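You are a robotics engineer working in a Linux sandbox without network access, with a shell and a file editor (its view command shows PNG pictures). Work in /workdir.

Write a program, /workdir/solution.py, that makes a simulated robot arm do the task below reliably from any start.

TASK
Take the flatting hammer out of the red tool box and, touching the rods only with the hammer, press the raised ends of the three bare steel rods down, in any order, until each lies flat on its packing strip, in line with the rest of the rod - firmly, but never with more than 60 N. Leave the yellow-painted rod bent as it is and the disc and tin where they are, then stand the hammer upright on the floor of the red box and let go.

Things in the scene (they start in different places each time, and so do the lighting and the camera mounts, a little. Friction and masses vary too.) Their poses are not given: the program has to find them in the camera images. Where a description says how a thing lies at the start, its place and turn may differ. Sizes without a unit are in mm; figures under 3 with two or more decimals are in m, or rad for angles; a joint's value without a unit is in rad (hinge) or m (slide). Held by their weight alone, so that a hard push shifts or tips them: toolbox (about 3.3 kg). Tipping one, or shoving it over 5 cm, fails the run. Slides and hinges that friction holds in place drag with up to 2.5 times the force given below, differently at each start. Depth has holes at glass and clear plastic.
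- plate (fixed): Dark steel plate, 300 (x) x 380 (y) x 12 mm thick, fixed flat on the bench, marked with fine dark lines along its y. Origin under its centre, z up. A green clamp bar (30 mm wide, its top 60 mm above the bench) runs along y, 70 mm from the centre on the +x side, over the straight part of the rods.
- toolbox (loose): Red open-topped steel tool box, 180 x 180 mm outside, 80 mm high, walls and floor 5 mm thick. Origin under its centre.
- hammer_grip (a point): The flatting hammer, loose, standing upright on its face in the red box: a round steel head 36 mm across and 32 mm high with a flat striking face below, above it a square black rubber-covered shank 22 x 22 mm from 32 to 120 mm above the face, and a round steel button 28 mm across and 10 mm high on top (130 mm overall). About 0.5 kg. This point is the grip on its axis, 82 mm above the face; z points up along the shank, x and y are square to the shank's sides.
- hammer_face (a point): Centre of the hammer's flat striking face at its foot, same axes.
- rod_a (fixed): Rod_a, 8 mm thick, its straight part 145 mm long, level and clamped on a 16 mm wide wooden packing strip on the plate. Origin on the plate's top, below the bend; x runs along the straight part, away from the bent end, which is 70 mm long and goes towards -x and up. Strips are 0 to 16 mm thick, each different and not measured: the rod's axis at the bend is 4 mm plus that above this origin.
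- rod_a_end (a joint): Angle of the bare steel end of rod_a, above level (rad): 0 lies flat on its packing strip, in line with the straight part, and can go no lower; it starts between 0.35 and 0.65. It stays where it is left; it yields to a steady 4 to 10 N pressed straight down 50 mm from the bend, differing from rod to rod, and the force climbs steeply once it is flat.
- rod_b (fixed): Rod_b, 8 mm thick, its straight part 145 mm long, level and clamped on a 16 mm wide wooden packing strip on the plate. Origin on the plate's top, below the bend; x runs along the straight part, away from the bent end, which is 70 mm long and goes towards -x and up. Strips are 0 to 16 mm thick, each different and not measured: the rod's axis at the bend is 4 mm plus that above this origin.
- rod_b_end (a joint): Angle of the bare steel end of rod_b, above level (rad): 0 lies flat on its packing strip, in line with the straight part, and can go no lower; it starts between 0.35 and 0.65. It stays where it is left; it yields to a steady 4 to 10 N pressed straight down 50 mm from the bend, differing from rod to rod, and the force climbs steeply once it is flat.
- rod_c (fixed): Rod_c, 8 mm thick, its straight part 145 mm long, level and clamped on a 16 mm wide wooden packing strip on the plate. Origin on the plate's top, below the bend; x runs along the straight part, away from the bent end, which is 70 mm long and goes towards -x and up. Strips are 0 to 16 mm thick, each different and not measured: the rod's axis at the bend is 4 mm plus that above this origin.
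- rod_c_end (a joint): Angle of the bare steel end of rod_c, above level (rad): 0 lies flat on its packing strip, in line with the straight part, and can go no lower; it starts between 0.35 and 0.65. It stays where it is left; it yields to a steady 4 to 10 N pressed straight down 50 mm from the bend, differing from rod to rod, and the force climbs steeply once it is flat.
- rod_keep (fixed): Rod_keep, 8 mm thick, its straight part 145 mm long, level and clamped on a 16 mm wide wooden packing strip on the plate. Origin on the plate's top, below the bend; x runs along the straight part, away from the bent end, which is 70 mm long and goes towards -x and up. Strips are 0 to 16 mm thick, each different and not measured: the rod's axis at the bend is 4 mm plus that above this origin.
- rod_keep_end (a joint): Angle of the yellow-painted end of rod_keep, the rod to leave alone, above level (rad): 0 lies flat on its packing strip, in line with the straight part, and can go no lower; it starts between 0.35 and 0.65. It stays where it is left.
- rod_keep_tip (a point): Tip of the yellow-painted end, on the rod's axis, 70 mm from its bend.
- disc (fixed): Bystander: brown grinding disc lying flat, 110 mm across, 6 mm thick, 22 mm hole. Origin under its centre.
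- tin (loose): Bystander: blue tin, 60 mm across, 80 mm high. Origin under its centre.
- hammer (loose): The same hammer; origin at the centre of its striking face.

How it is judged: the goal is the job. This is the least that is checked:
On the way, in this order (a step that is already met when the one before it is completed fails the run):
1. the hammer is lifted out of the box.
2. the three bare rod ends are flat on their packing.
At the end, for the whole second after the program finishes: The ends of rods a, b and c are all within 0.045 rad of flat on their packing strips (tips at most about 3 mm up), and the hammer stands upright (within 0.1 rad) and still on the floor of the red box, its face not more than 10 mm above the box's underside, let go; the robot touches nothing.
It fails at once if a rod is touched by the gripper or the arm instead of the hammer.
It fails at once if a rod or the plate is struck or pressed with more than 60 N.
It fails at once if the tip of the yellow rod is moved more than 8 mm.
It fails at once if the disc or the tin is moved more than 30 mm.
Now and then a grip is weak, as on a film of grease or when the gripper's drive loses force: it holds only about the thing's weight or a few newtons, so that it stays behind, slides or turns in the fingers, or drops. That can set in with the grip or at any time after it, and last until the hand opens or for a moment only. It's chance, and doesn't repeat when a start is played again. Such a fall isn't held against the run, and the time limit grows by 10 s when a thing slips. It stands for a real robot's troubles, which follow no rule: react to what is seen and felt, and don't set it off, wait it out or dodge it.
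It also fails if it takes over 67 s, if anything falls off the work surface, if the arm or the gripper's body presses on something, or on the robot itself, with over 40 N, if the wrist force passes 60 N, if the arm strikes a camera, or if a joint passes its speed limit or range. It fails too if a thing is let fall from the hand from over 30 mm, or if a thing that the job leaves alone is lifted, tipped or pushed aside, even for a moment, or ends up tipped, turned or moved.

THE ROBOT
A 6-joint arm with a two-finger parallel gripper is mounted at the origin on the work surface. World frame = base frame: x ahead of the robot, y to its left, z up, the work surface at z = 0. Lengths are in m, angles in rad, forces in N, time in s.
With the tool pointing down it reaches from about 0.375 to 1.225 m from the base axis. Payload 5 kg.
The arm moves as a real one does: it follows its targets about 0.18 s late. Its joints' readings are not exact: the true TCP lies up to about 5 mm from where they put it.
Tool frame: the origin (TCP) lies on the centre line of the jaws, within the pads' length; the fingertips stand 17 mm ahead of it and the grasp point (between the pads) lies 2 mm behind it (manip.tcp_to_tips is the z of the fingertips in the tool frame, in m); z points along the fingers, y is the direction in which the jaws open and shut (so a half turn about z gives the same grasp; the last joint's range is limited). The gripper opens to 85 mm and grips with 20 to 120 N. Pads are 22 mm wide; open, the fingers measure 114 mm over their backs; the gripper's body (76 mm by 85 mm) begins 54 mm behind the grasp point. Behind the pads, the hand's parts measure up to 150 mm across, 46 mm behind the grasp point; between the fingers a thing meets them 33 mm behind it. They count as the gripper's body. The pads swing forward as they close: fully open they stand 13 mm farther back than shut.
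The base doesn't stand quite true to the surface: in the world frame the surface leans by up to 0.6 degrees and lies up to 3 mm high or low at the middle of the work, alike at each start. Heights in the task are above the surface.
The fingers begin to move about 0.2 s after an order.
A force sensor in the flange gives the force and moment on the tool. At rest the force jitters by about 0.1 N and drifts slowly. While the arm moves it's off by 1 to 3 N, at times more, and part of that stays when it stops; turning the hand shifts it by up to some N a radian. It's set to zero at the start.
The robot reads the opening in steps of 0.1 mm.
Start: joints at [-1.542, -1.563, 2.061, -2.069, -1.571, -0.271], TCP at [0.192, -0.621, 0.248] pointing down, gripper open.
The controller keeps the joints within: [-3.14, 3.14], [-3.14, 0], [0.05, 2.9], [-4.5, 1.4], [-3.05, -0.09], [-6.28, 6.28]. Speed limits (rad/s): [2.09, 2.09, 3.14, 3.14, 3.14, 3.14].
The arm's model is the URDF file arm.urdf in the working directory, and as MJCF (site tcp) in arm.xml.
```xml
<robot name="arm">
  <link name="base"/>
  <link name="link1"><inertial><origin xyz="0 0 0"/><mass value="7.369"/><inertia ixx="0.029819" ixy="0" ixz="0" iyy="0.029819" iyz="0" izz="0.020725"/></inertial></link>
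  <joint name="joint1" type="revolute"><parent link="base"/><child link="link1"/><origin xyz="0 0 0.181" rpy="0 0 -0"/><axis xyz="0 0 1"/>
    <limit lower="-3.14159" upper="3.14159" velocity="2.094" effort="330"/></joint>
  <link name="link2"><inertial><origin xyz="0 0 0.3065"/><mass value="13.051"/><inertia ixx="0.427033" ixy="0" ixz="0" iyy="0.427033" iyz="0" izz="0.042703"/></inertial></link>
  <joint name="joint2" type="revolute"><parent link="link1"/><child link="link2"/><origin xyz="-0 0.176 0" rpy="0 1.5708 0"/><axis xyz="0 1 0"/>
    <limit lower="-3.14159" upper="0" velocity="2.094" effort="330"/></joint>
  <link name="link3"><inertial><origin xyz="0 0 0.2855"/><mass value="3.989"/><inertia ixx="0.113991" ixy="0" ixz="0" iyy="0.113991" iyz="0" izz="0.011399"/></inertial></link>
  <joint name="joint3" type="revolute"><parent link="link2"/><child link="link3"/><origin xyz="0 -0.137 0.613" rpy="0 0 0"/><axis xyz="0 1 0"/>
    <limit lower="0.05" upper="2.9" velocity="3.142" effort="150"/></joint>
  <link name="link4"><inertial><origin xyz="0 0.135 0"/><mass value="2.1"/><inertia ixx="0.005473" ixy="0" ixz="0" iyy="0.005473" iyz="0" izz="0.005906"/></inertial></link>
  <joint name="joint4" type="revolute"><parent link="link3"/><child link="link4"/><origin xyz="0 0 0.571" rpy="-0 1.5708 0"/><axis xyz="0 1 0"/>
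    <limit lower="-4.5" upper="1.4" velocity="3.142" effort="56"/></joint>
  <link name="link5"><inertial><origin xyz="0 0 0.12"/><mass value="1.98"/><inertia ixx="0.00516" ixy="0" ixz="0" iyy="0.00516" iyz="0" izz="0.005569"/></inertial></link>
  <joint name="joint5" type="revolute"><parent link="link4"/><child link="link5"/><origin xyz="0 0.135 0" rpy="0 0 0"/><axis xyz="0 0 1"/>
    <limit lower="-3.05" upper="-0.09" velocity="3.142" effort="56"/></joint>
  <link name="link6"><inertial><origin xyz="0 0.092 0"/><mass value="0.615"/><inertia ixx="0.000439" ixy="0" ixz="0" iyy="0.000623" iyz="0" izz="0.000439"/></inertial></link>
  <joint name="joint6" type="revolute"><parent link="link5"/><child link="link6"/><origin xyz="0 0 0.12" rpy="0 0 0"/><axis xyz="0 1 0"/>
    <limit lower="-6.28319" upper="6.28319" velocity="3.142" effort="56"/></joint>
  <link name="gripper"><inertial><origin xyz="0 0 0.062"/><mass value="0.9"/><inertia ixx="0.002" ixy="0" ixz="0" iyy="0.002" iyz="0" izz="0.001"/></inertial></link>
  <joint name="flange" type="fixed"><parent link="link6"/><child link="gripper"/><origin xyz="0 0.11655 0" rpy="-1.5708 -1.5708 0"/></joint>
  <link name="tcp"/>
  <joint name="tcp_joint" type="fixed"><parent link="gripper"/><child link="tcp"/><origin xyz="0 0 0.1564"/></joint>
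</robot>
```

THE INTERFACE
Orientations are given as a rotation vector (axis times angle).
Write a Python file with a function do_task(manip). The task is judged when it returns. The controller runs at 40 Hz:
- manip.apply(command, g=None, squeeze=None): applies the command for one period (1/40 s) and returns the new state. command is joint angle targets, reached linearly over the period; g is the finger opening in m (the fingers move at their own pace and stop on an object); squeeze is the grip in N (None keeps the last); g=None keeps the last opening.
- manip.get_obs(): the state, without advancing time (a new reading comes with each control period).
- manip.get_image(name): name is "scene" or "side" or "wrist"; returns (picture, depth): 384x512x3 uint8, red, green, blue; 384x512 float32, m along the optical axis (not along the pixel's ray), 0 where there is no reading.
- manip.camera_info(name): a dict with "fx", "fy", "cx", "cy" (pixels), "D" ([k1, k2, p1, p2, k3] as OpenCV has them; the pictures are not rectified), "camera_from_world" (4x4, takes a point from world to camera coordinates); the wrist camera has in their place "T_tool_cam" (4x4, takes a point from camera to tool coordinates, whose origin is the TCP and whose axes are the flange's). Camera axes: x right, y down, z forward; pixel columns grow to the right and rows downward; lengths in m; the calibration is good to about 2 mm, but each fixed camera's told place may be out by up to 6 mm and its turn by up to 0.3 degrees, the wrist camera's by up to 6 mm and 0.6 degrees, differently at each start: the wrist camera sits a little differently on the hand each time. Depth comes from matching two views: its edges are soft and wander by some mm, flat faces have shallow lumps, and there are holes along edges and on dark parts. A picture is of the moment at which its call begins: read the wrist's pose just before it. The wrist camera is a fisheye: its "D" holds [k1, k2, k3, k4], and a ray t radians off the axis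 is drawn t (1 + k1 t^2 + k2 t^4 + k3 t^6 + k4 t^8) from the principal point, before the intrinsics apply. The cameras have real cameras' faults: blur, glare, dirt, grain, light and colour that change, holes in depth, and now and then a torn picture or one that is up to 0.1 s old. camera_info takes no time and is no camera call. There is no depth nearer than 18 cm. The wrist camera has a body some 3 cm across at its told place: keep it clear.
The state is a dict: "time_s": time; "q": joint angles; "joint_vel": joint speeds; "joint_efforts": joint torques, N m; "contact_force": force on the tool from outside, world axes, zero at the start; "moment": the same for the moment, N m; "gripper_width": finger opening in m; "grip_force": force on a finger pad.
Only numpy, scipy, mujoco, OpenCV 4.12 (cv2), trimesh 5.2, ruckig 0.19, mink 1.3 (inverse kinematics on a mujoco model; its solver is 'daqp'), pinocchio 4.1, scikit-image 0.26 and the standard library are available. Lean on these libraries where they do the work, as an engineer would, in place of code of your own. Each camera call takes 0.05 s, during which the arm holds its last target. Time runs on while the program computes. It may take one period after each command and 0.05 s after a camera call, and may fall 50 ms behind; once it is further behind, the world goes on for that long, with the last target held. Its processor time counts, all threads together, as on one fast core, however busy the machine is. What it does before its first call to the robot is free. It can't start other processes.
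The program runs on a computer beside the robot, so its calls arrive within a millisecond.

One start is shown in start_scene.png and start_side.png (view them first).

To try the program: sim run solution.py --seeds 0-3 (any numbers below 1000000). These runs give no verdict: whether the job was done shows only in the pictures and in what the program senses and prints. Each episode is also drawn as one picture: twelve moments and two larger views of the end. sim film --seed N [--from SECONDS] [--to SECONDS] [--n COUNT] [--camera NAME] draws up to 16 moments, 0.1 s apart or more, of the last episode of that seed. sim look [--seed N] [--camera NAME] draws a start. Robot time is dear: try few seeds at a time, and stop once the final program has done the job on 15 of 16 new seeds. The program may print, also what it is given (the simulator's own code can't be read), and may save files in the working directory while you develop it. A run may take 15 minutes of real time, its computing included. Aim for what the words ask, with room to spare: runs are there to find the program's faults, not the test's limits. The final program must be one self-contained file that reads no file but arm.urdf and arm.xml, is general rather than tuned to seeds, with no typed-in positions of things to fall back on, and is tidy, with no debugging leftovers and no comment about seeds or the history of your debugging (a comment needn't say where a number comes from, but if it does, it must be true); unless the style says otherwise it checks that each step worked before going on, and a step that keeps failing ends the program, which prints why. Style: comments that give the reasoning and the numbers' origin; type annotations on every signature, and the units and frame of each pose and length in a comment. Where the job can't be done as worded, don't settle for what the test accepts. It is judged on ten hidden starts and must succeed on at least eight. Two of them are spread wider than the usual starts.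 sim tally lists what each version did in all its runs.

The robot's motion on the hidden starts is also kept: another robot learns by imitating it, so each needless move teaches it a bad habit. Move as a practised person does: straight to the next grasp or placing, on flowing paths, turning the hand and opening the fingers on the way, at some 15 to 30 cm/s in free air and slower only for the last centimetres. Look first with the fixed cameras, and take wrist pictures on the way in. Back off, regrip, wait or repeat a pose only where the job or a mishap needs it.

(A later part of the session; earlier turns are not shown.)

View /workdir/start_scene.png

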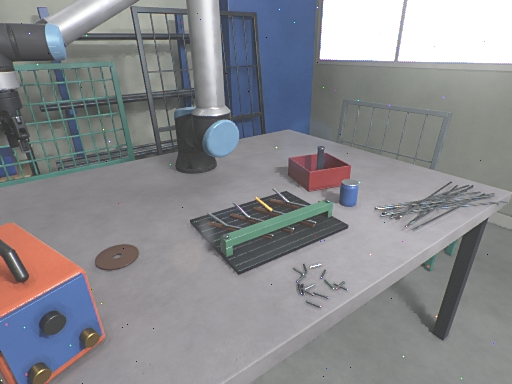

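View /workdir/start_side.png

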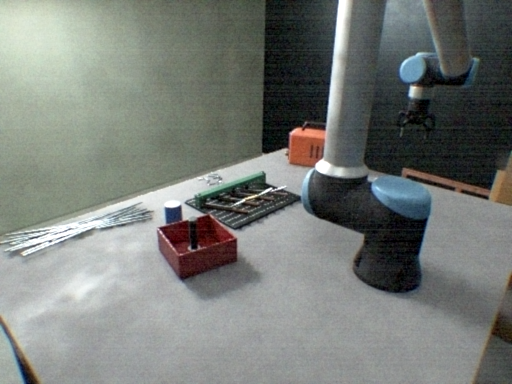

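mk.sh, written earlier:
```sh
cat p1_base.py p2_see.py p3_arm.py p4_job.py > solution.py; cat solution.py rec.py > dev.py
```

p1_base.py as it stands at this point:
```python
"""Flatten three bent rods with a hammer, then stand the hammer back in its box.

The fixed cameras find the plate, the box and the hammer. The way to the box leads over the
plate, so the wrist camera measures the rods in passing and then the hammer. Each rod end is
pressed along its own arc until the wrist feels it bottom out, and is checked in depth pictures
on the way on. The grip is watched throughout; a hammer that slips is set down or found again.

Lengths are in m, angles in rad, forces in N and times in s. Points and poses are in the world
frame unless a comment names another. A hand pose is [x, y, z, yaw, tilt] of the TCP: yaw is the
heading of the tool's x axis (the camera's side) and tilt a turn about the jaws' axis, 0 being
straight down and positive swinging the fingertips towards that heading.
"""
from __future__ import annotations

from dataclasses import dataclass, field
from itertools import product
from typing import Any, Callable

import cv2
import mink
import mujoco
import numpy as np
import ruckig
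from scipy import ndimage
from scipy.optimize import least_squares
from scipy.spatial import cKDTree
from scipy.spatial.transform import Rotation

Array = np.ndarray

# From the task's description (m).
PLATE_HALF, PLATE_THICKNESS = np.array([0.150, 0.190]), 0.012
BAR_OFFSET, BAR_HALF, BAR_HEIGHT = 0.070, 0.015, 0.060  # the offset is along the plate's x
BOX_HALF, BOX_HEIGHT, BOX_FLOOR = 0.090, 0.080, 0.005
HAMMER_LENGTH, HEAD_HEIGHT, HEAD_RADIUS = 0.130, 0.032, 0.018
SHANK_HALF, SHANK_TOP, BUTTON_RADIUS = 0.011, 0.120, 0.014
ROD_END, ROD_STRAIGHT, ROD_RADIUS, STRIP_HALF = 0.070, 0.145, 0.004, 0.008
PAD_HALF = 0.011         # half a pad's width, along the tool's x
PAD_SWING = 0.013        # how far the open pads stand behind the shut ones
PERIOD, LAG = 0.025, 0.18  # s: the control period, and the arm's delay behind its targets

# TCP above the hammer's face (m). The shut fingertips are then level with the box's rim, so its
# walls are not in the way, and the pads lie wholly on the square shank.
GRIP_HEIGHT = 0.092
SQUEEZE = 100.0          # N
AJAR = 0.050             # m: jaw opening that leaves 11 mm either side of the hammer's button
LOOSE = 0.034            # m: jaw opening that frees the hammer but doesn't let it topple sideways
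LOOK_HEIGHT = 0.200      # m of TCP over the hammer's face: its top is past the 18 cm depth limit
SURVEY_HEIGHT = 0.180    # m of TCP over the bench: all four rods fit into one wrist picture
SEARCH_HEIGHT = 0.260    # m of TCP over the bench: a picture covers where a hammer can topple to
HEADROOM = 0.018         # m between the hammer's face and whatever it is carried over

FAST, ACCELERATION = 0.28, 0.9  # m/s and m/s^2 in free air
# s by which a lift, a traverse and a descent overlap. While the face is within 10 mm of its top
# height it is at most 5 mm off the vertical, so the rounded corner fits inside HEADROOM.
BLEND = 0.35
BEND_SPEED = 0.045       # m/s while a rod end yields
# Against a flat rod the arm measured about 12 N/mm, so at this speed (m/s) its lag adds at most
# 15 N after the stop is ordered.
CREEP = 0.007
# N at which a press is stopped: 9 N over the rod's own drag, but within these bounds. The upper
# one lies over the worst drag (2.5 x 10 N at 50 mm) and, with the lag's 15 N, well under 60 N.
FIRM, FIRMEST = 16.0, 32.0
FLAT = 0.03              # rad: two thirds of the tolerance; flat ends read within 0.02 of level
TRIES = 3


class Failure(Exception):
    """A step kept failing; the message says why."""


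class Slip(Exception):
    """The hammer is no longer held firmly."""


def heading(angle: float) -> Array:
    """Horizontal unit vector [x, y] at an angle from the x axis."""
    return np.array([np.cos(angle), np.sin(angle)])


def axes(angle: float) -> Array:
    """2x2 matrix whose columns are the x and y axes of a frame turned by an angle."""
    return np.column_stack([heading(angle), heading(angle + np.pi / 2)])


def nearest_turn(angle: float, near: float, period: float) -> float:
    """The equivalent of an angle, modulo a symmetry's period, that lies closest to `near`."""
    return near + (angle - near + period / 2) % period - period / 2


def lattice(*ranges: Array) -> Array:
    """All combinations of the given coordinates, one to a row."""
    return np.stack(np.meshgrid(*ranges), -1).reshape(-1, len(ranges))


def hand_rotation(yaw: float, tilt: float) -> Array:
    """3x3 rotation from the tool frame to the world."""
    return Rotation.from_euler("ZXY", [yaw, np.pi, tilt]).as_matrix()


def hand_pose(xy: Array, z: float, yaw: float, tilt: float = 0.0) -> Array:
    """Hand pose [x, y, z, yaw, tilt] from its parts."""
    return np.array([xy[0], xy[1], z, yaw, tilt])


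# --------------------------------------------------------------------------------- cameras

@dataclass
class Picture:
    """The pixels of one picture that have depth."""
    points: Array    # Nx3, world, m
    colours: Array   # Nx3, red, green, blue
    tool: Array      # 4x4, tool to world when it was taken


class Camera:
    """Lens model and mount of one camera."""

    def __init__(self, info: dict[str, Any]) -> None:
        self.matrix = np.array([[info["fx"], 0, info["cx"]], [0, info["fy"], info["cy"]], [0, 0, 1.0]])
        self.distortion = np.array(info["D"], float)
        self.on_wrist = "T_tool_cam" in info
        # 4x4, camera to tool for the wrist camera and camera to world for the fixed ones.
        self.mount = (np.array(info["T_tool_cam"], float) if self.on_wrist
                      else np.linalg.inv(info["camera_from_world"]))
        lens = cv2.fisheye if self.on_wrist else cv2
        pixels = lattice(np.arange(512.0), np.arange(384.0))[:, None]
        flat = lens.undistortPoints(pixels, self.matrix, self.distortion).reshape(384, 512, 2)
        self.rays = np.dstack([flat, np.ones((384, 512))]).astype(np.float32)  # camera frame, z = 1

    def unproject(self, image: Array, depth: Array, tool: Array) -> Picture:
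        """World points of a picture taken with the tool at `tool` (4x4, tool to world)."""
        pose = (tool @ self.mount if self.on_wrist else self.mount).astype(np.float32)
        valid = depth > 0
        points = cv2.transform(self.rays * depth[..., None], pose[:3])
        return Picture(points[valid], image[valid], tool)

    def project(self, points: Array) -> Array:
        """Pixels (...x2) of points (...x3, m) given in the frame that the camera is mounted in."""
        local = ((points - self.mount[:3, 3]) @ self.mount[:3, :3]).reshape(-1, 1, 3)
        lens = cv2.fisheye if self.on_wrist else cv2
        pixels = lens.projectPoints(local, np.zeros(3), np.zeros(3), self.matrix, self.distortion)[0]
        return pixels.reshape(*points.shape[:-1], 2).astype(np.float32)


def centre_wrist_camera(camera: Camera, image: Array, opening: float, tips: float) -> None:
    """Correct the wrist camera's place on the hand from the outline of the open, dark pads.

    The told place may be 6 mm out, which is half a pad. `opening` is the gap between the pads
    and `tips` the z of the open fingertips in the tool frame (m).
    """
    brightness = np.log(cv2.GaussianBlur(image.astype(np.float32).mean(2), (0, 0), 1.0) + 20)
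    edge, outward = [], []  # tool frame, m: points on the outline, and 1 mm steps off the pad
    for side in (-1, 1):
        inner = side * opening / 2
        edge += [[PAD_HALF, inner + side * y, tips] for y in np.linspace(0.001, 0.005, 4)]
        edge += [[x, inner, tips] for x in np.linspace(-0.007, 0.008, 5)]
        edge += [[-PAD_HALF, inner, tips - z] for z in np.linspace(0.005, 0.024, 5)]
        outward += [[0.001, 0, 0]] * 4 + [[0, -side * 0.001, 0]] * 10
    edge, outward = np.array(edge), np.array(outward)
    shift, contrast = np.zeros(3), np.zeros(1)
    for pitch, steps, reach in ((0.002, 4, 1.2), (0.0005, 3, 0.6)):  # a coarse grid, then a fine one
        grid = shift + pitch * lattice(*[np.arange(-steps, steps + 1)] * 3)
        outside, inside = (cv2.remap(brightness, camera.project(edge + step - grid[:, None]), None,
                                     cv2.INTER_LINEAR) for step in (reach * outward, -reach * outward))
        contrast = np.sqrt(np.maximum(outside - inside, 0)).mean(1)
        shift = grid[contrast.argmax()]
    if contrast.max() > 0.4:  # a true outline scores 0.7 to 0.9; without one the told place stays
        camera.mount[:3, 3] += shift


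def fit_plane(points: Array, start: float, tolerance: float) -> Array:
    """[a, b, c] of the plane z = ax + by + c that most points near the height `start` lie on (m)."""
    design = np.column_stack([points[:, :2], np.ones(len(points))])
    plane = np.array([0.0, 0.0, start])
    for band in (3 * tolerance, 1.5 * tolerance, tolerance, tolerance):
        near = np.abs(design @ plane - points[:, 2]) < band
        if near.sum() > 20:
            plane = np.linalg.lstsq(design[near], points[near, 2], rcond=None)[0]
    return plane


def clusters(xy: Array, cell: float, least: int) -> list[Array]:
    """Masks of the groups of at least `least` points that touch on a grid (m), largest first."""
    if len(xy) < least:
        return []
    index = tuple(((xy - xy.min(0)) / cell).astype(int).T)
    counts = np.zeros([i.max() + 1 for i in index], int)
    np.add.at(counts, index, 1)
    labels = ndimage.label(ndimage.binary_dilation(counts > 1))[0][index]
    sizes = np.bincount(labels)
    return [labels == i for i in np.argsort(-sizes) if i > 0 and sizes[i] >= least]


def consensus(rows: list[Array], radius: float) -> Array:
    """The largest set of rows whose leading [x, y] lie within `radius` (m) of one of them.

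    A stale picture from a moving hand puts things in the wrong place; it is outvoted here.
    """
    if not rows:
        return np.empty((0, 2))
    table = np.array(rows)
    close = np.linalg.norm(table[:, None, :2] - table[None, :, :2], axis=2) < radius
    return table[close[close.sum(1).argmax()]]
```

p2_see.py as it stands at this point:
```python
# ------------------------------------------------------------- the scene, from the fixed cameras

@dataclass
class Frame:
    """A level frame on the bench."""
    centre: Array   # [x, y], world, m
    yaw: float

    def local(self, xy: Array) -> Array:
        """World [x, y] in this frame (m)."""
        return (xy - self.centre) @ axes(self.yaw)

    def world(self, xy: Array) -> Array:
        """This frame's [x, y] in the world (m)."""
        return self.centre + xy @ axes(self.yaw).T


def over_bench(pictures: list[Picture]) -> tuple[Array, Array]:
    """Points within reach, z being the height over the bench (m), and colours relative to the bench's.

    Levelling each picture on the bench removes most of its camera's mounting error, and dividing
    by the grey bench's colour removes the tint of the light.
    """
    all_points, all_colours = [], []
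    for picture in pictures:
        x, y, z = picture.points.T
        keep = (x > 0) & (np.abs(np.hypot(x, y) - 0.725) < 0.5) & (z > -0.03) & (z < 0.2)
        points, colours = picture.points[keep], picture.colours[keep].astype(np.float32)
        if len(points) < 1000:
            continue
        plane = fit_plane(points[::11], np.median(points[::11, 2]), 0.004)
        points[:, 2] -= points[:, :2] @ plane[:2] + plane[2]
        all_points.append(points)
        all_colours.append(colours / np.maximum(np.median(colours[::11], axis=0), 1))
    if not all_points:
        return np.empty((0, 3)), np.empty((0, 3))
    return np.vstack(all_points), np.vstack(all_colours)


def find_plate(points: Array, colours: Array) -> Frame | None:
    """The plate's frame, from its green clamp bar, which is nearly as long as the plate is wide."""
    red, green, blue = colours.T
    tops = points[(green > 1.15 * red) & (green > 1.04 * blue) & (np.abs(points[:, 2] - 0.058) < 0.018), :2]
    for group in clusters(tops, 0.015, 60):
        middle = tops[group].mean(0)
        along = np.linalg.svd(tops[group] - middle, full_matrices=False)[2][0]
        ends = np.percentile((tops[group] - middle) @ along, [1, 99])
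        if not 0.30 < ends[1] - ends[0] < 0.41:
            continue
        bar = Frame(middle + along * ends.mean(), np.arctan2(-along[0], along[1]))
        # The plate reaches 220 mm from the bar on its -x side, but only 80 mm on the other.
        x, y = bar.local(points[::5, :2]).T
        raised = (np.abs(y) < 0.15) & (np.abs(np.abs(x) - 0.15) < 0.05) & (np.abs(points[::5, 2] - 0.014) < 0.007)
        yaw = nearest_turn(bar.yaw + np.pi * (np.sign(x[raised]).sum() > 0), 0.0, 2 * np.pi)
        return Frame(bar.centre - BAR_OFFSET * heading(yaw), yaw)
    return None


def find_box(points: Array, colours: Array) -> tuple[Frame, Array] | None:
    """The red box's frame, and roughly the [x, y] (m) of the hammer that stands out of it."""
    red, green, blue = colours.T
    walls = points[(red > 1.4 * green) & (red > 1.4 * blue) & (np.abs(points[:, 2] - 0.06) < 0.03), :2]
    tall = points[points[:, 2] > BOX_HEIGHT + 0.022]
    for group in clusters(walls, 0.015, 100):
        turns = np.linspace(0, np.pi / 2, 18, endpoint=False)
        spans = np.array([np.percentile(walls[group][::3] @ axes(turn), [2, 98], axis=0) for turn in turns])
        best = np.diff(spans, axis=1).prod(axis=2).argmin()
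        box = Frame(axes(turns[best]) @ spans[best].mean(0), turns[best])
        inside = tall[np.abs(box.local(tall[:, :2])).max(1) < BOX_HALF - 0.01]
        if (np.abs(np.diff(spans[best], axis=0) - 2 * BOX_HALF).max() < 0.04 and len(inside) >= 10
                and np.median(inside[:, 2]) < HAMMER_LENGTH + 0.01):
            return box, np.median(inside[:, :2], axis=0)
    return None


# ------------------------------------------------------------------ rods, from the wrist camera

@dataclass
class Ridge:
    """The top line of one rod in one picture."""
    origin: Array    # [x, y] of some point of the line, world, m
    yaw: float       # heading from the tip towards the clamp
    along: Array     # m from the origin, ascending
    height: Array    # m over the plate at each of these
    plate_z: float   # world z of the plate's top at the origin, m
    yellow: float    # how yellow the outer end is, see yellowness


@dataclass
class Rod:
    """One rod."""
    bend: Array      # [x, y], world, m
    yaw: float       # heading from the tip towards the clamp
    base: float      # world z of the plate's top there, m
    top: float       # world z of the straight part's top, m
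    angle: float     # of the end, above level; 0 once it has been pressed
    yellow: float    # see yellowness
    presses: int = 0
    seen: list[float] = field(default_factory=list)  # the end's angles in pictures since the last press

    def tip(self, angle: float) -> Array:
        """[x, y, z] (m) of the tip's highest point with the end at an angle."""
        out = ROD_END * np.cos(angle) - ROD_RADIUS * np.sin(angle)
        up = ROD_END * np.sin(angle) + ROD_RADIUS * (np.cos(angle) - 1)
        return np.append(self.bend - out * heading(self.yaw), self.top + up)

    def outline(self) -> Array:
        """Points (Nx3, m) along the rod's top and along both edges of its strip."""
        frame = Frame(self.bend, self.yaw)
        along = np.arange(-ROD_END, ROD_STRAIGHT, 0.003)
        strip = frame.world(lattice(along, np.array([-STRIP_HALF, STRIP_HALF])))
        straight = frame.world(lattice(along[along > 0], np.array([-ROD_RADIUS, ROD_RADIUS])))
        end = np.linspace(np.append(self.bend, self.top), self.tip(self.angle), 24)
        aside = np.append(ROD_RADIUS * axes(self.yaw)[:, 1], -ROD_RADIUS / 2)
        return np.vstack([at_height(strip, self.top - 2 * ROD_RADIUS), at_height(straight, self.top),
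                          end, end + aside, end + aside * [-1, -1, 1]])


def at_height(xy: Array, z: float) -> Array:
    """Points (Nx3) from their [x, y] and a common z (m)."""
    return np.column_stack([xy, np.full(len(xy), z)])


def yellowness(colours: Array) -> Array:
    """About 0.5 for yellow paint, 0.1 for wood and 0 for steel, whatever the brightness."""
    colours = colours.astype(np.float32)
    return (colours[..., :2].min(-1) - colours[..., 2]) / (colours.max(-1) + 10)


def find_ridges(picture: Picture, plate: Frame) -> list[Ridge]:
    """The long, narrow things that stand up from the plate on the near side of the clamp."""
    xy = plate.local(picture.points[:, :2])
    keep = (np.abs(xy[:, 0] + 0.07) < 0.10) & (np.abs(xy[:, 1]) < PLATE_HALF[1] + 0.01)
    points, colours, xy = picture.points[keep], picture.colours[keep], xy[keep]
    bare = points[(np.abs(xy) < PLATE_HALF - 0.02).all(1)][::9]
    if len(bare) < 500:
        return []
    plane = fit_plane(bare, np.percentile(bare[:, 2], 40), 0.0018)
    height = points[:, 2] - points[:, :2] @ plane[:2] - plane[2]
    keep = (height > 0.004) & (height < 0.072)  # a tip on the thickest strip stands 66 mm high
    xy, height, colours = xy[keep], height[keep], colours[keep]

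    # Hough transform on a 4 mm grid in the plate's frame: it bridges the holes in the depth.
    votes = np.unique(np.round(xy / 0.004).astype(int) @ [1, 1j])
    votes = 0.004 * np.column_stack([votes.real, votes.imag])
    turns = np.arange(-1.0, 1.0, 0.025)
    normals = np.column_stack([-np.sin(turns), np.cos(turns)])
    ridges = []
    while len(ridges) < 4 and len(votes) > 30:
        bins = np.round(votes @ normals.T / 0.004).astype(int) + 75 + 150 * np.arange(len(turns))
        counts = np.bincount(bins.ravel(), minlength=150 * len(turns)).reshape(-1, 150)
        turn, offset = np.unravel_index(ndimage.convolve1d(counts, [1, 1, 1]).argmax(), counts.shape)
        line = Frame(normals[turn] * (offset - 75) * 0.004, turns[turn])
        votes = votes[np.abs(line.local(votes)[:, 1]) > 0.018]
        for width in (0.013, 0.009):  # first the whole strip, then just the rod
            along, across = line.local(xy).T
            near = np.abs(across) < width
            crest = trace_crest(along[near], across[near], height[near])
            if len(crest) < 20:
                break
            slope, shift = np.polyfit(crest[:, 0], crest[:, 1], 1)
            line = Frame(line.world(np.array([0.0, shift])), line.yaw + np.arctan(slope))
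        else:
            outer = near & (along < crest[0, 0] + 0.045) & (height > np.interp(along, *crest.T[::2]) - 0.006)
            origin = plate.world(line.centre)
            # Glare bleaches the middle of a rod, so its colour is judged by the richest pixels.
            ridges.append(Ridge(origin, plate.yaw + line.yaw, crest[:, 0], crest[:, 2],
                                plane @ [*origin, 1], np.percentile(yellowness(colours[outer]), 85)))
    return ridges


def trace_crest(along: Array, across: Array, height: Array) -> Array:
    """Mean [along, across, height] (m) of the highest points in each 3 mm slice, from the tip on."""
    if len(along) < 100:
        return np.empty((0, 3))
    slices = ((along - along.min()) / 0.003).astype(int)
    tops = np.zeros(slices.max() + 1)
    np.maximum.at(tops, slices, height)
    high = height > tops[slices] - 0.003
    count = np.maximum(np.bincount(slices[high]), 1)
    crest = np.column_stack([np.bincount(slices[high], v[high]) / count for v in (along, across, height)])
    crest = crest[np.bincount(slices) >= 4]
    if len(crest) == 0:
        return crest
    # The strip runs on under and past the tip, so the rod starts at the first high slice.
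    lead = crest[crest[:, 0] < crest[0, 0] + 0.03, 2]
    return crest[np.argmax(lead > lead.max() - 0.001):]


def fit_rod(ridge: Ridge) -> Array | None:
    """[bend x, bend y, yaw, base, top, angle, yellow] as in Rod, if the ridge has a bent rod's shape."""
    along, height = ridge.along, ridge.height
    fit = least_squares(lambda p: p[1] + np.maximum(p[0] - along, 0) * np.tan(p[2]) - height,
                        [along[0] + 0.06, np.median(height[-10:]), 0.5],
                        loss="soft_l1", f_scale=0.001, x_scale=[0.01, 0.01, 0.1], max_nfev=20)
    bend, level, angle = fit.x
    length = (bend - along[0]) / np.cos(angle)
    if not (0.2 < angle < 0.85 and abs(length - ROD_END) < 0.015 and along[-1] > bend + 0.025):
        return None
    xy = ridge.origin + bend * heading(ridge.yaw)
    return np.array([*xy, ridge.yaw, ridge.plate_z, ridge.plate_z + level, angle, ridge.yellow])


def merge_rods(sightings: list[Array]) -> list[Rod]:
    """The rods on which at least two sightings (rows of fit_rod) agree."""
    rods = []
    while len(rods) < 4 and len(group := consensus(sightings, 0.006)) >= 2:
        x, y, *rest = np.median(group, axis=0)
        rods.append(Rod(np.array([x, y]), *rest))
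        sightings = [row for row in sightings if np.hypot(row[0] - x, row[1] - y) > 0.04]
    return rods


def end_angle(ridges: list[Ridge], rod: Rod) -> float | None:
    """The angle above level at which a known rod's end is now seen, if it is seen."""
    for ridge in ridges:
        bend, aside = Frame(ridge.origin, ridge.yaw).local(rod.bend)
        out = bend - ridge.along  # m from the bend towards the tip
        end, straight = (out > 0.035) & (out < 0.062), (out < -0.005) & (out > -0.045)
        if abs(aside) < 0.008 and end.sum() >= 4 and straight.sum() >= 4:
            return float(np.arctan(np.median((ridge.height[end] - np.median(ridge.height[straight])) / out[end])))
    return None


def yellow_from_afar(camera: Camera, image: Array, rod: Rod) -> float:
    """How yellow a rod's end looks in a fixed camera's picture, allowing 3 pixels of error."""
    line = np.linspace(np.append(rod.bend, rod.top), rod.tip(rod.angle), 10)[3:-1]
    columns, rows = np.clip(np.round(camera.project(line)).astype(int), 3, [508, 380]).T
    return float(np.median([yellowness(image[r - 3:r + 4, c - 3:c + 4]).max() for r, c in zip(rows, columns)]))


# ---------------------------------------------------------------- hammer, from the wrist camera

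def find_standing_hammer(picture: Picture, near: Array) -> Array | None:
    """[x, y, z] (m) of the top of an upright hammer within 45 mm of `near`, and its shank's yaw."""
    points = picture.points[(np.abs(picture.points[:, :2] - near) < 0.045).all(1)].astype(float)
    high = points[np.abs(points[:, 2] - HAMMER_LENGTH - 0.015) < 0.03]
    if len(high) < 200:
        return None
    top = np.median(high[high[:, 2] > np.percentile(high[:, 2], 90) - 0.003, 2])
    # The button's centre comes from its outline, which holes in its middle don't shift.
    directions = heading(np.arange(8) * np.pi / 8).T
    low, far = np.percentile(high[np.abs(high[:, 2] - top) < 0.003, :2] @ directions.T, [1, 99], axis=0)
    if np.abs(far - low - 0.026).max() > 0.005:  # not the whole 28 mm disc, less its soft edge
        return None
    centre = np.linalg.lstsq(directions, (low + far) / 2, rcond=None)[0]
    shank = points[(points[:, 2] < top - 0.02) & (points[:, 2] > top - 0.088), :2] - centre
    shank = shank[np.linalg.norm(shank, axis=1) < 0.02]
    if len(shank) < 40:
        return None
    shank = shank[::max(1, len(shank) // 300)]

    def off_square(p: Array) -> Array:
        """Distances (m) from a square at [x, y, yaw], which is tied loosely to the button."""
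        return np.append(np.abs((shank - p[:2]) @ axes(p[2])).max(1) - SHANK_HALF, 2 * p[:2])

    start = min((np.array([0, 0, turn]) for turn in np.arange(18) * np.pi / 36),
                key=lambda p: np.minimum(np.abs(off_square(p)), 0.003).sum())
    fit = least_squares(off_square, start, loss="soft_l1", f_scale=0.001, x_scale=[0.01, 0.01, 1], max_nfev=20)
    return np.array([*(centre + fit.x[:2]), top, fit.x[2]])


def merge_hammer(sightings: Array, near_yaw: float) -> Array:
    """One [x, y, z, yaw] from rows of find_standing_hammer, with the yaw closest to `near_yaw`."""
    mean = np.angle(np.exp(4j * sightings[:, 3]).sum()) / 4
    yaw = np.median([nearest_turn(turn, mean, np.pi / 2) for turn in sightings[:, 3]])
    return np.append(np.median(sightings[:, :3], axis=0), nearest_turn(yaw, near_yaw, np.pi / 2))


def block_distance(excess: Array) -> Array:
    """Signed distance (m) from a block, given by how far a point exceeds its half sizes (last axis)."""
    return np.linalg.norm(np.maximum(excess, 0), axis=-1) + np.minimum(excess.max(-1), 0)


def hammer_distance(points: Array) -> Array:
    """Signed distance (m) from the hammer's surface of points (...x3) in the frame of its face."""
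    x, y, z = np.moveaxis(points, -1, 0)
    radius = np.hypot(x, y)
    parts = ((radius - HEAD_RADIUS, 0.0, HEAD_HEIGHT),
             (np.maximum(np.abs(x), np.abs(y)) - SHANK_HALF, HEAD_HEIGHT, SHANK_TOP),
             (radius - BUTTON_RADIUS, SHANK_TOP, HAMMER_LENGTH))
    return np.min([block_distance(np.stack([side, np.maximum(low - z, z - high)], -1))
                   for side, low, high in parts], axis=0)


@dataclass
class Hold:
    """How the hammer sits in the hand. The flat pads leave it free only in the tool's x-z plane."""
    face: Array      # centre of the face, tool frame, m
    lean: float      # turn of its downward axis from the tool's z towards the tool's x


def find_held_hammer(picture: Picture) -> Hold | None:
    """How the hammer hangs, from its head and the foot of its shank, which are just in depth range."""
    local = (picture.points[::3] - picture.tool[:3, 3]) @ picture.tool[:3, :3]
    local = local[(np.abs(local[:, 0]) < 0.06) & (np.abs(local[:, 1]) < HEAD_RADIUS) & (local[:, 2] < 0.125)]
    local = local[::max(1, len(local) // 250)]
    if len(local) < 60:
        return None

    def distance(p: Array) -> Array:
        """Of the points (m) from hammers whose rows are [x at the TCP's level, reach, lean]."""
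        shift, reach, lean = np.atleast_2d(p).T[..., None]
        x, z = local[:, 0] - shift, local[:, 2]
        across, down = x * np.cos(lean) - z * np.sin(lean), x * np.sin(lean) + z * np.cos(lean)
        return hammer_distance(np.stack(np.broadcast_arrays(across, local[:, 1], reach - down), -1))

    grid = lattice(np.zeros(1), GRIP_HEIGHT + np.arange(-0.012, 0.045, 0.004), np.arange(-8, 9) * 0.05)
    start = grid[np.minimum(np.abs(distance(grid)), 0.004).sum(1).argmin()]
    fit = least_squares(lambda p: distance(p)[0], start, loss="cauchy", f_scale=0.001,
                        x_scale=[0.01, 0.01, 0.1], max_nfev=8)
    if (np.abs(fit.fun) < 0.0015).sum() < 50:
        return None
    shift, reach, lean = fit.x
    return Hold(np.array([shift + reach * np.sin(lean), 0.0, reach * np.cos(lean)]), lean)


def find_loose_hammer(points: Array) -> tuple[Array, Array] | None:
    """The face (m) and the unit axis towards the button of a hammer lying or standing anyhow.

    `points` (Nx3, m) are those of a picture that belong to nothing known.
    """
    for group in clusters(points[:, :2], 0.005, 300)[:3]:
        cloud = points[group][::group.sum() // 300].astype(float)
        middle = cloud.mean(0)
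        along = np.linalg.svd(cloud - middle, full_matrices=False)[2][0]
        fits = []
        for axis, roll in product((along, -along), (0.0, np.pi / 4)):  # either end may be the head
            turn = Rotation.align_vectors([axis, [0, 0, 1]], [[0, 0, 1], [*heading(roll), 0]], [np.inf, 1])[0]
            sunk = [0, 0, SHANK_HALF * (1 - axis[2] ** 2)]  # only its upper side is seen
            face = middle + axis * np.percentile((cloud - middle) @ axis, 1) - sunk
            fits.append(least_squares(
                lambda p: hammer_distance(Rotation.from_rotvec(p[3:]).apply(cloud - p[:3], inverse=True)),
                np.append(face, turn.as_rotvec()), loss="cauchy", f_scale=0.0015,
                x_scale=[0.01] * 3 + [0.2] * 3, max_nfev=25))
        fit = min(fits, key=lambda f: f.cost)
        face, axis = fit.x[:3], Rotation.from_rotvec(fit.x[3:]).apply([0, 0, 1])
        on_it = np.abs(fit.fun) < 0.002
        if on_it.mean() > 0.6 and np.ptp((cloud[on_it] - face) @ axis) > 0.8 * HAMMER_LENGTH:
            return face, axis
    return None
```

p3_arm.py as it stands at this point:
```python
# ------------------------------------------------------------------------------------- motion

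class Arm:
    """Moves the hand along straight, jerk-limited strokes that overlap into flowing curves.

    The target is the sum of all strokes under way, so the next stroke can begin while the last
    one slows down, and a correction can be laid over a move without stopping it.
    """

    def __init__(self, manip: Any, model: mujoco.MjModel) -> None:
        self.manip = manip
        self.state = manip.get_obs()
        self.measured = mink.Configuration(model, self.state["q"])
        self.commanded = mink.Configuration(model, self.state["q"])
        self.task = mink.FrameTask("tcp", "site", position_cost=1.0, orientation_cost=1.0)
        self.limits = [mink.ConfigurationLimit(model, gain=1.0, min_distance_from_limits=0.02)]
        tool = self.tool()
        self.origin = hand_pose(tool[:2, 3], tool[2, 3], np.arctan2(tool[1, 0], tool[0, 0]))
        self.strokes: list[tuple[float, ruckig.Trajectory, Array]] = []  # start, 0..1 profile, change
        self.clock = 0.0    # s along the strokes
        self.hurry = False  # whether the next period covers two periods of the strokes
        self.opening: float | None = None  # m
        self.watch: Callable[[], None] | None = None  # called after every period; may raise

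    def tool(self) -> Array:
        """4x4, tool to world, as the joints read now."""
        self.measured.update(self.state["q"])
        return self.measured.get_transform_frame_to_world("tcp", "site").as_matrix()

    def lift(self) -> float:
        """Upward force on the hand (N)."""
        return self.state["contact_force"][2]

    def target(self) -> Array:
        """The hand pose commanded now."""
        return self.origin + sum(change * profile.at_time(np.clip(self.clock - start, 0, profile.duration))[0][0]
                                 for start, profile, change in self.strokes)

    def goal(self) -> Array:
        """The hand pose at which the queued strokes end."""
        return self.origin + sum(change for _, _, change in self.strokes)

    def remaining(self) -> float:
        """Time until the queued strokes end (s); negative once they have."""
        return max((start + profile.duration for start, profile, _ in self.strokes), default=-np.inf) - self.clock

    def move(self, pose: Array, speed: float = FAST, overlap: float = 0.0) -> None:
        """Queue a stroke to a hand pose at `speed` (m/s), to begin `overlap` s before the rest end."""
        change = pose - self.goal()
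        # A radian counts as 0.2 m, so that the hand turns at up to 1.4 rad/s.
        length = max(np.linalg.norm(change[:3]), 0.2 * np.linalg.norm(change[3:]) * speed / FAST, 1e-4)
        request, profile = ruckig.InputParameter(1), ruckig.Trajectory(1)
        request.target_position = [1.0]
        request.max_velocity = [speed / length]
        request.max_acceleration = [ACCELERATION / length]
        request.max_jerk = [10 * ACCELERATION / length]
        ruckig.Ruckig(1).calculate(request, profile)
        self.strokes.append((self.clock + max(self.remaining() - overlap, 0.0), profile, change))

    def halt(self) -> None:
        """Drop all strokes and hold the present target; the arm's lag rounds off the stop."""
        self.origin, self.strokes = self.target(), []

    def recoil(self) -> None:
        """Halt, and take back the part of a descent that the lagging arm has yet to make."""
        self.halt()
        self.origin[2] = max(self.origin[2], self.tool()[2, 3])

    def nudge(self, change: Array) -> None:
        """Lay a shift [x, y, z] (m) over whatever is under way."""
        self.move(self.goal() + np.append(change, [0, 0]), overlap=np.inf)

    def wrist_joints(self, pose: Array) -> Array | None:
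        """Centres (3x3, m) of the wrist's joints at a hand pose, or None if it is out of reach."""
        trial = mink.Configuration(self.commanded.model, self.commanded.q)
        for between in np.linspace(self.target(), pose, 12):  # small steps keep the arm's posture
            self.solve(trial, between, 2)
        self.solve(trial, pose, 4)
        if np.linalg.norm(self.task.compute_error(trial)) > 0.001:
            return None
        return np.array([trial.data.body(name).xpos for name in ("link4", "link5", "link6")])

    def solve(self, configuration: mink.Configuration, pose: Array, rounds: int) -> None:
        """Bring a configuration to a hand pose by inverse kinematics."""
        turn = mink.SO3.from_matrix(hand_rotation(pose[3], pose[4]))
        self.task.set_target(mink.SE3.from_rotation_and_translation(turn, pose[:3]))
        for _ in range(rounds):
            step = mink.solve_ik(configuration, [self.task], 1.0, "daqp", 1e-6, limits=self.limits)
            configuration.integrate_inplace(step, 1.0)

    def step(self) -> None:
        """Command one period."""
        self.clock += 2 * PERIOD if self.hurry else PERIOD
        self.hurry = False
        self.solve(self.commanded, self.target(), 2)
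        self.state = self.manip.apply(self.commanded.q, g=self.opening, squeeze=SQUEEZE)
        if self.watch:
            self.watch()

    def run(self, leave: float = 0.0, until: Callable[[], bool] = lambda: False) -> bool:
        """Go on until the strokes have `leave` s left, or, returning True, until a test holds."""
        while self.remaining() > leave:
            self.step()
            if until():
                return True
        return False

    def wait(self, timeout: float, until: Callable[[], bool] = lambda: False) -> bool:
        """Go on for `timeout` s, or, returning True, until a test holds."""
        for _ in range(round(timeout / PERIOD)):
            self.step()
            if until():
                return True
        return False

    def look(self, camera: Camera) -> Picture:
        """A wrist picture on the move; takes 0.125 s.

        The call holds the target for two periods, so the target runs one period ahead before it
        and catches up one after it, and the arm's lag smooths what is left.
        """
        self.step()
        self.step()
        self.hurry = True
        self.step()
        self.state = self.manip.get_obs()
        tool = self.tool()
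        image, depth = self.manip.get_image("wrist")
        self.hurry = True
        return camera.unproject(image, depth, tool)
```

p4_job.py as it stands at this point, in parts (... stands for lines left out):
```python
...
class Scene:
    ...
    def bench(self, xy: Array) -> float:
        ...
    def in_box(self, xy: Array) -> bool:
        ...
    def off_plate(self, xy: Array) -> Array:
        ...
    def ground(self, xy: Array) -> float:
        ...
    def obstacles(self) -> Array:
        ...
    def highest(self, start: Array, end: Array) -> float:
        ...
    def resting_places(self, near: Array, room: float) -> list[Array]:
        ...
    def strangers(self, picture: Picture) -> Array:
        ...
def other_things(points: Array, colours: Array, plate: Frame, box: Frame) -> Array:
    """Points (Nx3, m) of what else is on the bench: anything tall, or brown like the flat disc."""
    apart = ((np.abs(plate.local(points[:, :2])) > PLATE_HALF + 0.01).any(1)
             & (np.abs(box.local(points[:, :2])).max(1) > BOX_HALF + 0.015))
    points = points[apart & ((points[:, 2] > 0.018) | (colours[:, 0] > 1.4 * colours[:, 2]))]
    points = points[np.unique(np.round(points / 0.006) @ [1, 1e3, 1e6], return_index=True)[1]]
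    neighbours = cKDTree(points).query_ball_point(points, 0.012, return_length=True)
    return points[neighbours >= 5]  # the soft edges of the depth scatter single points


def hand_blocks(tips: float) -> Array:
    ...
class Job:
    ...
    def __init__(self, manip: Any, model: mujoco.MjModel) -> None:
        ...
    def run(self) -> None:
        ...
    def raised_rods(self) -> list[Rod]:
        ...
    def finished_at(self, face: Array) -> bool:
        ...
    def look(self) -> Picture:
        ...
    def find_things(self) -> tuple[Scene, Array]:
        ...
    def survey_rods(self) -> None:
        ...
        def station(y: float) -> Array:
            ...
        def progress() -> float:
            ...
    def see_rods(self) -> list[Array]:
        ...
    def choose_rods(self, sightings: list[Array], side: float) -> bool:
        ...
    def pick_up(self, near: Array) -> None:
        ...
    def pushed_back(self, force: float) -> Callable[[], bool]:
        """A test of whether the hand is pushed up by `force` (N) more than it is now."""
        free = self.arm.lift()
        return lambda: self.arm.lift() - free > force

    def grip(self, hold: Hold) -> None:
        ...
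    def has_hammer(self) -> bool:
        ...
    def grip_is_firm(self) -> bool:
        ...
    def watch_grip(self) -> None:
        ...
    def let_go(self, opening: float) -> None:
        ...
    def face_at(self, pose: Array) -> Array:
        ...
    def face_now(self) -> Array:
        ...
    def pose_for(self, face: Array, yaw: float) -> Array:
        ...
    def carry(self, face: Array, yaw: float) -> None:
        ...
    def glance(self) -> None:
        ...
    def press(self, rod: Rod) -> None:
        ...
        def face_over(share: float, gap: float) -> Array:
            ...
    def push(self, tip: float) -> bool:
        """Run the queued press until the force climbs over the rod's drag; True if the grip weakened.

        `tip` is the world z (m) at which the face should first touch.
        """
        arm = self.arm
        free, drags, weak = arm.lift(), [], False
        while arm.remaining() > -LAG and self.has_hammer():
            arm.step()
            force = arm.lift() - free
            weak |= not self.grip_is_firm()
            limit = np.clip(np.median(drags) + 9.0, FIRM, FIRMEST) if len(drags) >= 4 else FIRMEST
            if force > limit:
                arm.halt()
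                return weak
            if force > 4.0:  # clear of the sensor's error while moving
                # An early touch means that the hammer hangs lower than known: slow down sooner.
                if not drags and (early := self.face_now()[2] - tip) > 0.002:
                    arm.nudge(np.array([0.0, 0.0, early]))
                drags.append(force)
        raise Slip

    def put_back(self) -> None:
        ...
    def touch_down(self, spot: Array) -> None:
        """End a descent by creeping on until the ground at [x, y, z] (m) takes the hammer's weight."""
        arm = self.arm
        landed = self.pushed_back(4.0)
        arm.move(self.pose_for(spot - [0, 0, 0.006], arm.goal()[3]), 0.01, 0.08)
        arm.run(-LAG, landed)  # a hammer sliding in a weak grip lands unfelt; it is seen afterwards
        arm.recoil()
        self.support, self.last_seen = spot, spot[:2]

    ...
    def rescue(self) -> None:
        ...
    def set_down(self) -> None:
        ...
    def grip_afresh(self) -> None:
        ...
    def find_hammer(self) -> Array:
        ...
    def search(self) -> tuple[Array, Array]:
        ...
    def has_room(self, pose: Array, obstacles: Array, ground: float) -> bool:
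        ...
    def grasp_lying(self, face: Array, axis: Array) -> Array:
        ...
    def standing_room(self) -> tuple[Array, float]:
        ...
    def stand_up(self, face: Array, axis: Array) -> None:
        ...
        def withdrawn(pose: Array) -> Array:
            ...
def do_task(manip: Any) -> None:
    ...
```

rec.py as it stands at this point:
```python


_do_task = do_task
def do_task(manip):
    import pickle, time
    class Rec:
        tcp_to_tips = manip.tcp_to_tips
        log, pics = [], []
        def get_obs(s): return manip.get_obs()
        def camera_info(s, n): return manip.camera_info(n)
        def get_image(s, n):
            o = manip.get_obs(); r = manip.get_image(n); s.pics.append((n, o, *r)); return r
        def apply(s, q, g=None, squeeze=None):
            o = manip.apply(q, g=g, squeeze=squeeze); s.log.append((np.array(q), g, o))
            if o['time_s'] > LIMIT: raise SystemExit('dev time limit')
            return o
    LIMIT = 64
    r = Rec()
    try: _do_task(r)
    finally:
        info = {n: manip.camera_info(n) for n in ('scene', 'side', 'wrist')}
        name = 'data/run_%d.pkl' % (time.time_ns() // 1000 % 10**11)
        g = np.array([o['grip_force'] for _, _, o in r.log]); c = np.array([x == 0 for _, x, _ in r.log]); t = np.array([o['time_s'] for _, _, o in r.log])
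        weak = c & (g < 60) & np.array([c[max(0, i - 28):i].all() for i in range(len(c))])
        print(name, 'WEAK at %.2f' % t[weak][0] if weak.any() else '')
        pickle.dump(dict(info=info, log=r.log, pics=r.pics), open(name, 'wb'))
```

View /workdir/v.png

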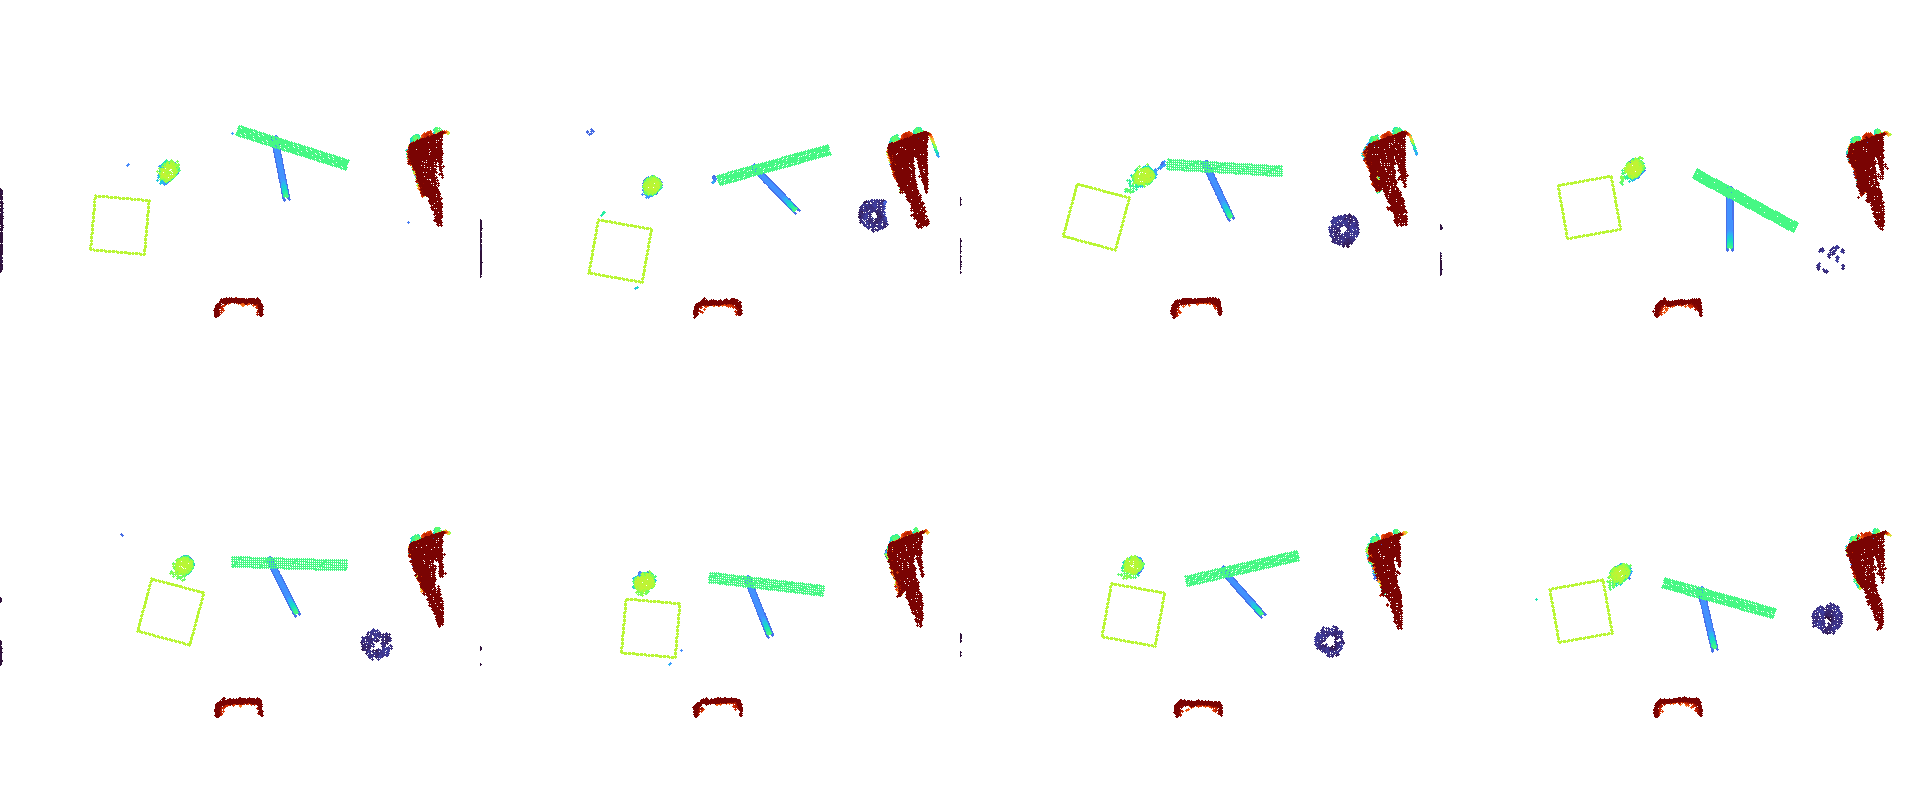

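```bash
cd /workdir; python - <<'E'
def sub(f,*pairs):
    s=open(f).read()
    for a,b in pairs:
        assert a in s,a
        s=s.replace(a,b)
    open(f,'w').write(s)
sub('p1_base.py',("from dataclasses","from collections import deque\nfrom dataclasses"))
sub('p2_see.py',('''def distance(p: Array) -> Array:
        """Of the points (m) from hammers whose rows are [x at the TCP's level, reach, lean]."""''','''def distance(p: Array, points: Array) -> Array:
        """Of points (m) from hammers given by rows [x at the TCP's level, reach, lean]."""'''),
("x, z = local[:, 0] - shift, local[:, 2]","x, z = points[:, 0] - shift, points[:, 2]"),
("across, local[:, 1], reach","across, points[:, 1], reach"),("distance(grid))","distance(grid, local[::3]))"),("distance(p)[0]","distance(p, local)[0]"))
sub('p3_arm.py',('''        self.opening: float''','''        self.lifts = deque([self.lift()], maxlen=20)  # N, over the last half second
        self.opening: float'''),('''        if self.watch:
''','''        self.lifts.append(self.lift())
        if self.watch:
'''),('''    def target(self)''','''    def free_lift(self) -> float:
        """The upward force (N) of late, as the zero for a coming touch; the sensor drifts."""
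        return float(np.median(self.lifts))

    def target(self)'''))
sub('p4_job.py',("free = self.arm.lift()","free = self.arm.free_lift()"),("free, drags, weak = arm.lift()","free, drags, weak = arm.free_lift()"),
("more than it is now","more than of late"),("pushed_back(4.0)","pushed_back(5.5)"),("> 1.4 * colours[:, 2]","> 1.3 * colours[:, 2]"),
('''            if force > 4.0:  # clear of the sensor's error while moving
                # An early touch means that the hammer hangs lower than known: slow down sooner.
                if not drags and (early := self.face_now()[2] - tip) > 0.002:
                    arm.nudge(np.array([0.0, 0.0, early]))
                drags.append(force)
''','''            drags = [*drags, force] if force > 4.0 else []  # clear of the sensor's error in motion
            # An early touch means that the hammer hangs lower than known: slow down sooner.
            if len(drags) == 2 and (early := self.face_now()[2] + BEND_SPEED * PERIOD - tip) > 0.002:
                arm.nudge(np.array([0.0, 0.0, early]))
                tip += early
'''))
sub('rec.py',("_do_task = do_task\n",'''_do_task = do_task
_push = Job.push
def push(self, tip):
    t0 = self.arm.state['time_s']; f = self.arm.free_lift(); w = _push(self, tip); r = self.raised_rods()[0]
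    print('  press %.1f-%.1f angle %.2f stop %.1f mm at %.0f N, mid-drag %.0f' % (t0, self.arm.state['time_s'], r.angle, 1000 * (self.face_now()[2] - r.top), self.arm.lift() - f, self.arm.free_lift() - f)); return w
Job.push = push
'''))
E
sh mk.sh; sim run dev.py --seeds 4-11 | cut -c1-200 | sed 's/(forces.*limit)//'
```

```text
seed 4: stopped at 31.51 s: the program stopped with an error, or used up its computing time (31.51 s, 0.21 s of it while the program computed)
  peaks : {'wrist_N': 8.55, 'joint_speed': 0.33}
  printed:
    Traceback (most recent call last):
      File "/workdir/dev.py", line 1310, in do_task
        pickle.dump(dict(info=info, log=r.log, pics=r.pics), open(name, 'wb'))
        ~~~~~~~~~~~^^^^^^^^^^^^^^^^^^^^^^^^^^^^^^^^^^^^^^^^^^^^^^^^^^^^^^^^^^^
    OSError: [Errno 27] File too large
    The hammer slipped at 5.4 s.
    The hammer slipped at 11.4 s.
    The hammer slipped at 11.7 s.
    The hammer slipped at 16.5 s.
    The hammer slipped at 21.5 s.
    The hammer slipped at 27.2 s.
    Stopped: the hammer keeps slipping.
    data/run_15010277983.pkl 
seed 5: stopped at 36.28 s: the program stopped with an error, or used up its computing time (36.28 s, 0.31 s of it while the program computed)
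  peaks : {'wrist_N': 6.67, 'joint_speed': 0.45}
  printed:
    Traceback (most recent call last):
      File "/workdir/dev.py", line 1310, in do_task
        pickle.dump(dict(info=info, log=r.log, pics=r.pics), open(name, 'wb'))
        ~~~~~~~~~~~^^^^^^^^^^^^^^^^^^^^^^^^^^^^^^^^^^^^^^^^^^^^^^^^^^^^^^^^^^^
    OSError: [Errno 27] File too large
    The hammer slipped at 5.7 s.
    The hammer slipped at 10.5 s.
    The hammer slipped at 16.7 s.
    The hammer slipped at 22.9 s.
    The hammer slipped at 28.0 s.
    The hammer slipped at 33.0 s.
    Stopped: the hammer keeps slipping.
    data/run_15017255630.pkl 
seed 6: stopped at 29.37 s: the program stopped with an error, or used up its computing time (29.37 s, 0.05 s of it while the program computed)
  peaks : {'wrist_N': 6.42, 'joint_speed': 0.4}
  printed:
    Traceback (most recent call last):
      File "/workdir/dev.py", line 1310, in do_task
        pickle.dump(dict(info=info, log=r.log, pics=r.pics), open(name, 'wb'))
        ~~~~~~~~~~~^^^^^^^^^^^^^^^^^^^^^^^^^^^^^^^^^^^^^^^^^^^^^^^^^^^^^^^^^^^
    OSError: [Errno 27] File too large
    The hammer slipped at 5.0 s.
    The hammer slipped at 10.2 s.
    The hammer slipped at 15.5 s.
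    The hammer slipped at 20.6 s.
    The hammer slipped at 26.0 s.
    The hammer slipped at 26.4 s.
    Stopped: the hammer keeps slipping.
    data/run_15009170140.pkl 
seed 7: stopped at 38.25 s: the program stopped with an error, or used up its computing time (38.25 s, 0.05 s of it while the program computed)
  peaks : {'wrist_N': 6.72, 'joint_speed': 0.36}
  printed:
    Traceback (most recent call last):
      File "/workdir/dev.py", line 1310, in do_task
        pickle.dump(dict(info=info, log=r.log, pics=r.pics), open(name, 'wb'))
        ~~~~~~~~~~~^^^^^^^^^^^^^^^^^^^^^^^^^^^^^^^^^^^^^^^^^^^^^^^^^^^^^^^^^^^
    OSError: [Errno 27] File too large
    The hammer slipped at 5.6 s.
    The hammer slipped at 11.5 s.
    The hammer slipped at 16.8 s.
    The hammer slipped at 21.4 s.
    The hammer slipped at 26.5 s.
    The hammer slipped at 33.2 s.
    Stopped: the hammer keeps slipping.
    data/run_15023501999.pkl 
seed 8: stopped at 36.78 s: the program stopped with an error, or used up its computing time (36.78 s)
  peaks : {'wrist_N': 7.1, 'joint_speed': 0.45}
  printed:
    Traceback (most recent call last):
      File "/workdir/dev.py", line 1310, in do_task
        pickle.dump(dict(info=info, log=r.log, pics=r.pics), open(name, 'wb'))
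        ~~~~~~~~~~~^^^^^^^^^^^^^^^^^^^^^^^^^^^^^^^^^^^^^^^^^^^^^^^^^^^^^^^^^^^
    OSError: [Errno 27] File too large
    The hammer slipped at 6.2 s.
    The hammer slipped at 12.0 s.
    The hammer slipped at 17.9 s.
    The hammer slipped at 22.9 s.
    The hammer slipped at 28.1 s.
    The hammer slipped at 33.4 s.
    Stopped: the hammer keeps slipping.
    data/run_15066274269.pkl WEAK at 28.50
seed 9: stopped at 45.83 s: the program stopped with an error, or used up its computing time (45.83 s, 0.46 s of it while the program computed)
  peaks : {'wrist_N': 6.42, 'joint_speed': 0.47}
  printed:
    Traceback (most recent call last):
      File "/workdir/dev.py", line 1310, in do_task
        pickle.dump(dict(info=info, log=r.log, pics=r.pics), open(name, 'wb'))
        ~~~~~~~~~~~^^^^^^^^^^^^^^^^^^^^^^^^^^^^^^^^^^^^^^^^^^^^^^^^^^^^^^^^^^^
    OSError: [Errno 27] File too large
    The hammer slipped at 5.5 s.
    The hammer slipped at 11.7 s.
    The hammer has fallen over; standing it up at 16.3 s.
    The hammer slipped at 24.4 s.
    The hammer slipped at 30.3 s.
    The hammer slipped at 36.5 s.
    The hammer slipped at 42.5 s.
    Stopped: the hammer keeps slipping.
    data/run_15074901204.pkl WEAK at 36.83
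seed 10: stopped at 36.75 s: the program stopped with an error, or used up its computing time (36.75 s)
  peaks : {'wrist_N': 8.02, 'joint_speed': 0.37}
  printed:
    Traceback (most recent call last):
      File "/workdir/dev.py", line 1310, in do_task
        pickle.dump(dict(info=info, log=r.log, pics=r.pics), open(name, 'wb'))
        ~~~~~~~~~~~^^^^^^^^^^^^^^^^^^^^^^^^^^^^^^^^^^^^^^^^^^^^^^^^^^^^^^^^^^^
    OSError: [Errno 27] File too large
    The hammer slipped at 6.0 s.
    The hammer slipped at 11.8 s.
    The hammer slipped at 17.4 s.
    The hammer slipped at 22.4 s.
    The hammer slipped at 27.5 s.
    The hammer slipped at 33.4 s.
    Stopped: the hammer keeps slipping.
    data/run_15068051216.pkl 
seed 11: stopped at 33.81 s: the program stopped with an error, or used up its computing time (33.81 s, 0.13 s of it while the program computed)
  peaks : {'wrist_N': 8.15, 'joint_speed': 0.42}
  printed:
    Traceback (most recent call last):
      File "/workdir/dev.py", line 1310, in do_task
        pickle.dump(dict(info=info, log=r.log, pics=r.pics), open(name, 'wb'))
        ~~~~~~~~~~~^^^^^^^^^^^^^^^^^^^^^^^^^^^^^^^^^^^^^^^^^^^^^^^^^^^^^^^^^^^
    OSError: [Errno 27] File too large
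    The hammer slipped at 5.5 s.
    The hammer slipped at 11.7 s.
    The hammer slipped at 16.1 s.
    The hammer slipped at 21.0 s.
    The hammer slipped at 26.0 s.
    The hammer slipped at 30.7 s.
    Stopped: the hammer keeps slipping.
    data/run_15071405068.pkl WEAK at 12.06
seed 4 drawn, picture: /workdir/pics/film_30_4.png
seed 5 drawn, picture: /workdir/pics/film_30_5.png
seed 6 drawn, picture: /workdir/pics/film_30_6.png
seed 7 drawn, picture: /workdir/pics/film_30_7.png
seed 8 drawn, picture: /workdir/pics/film_30_8.png
seed 9 drawn, picture: /workdir/pics/film_30_9.png
seed 10 drawn, picture: /workdir/pics/film_30_10.png
seed 11 drawn, picture: /workdir/pics/film_30_11.png
8 run
```

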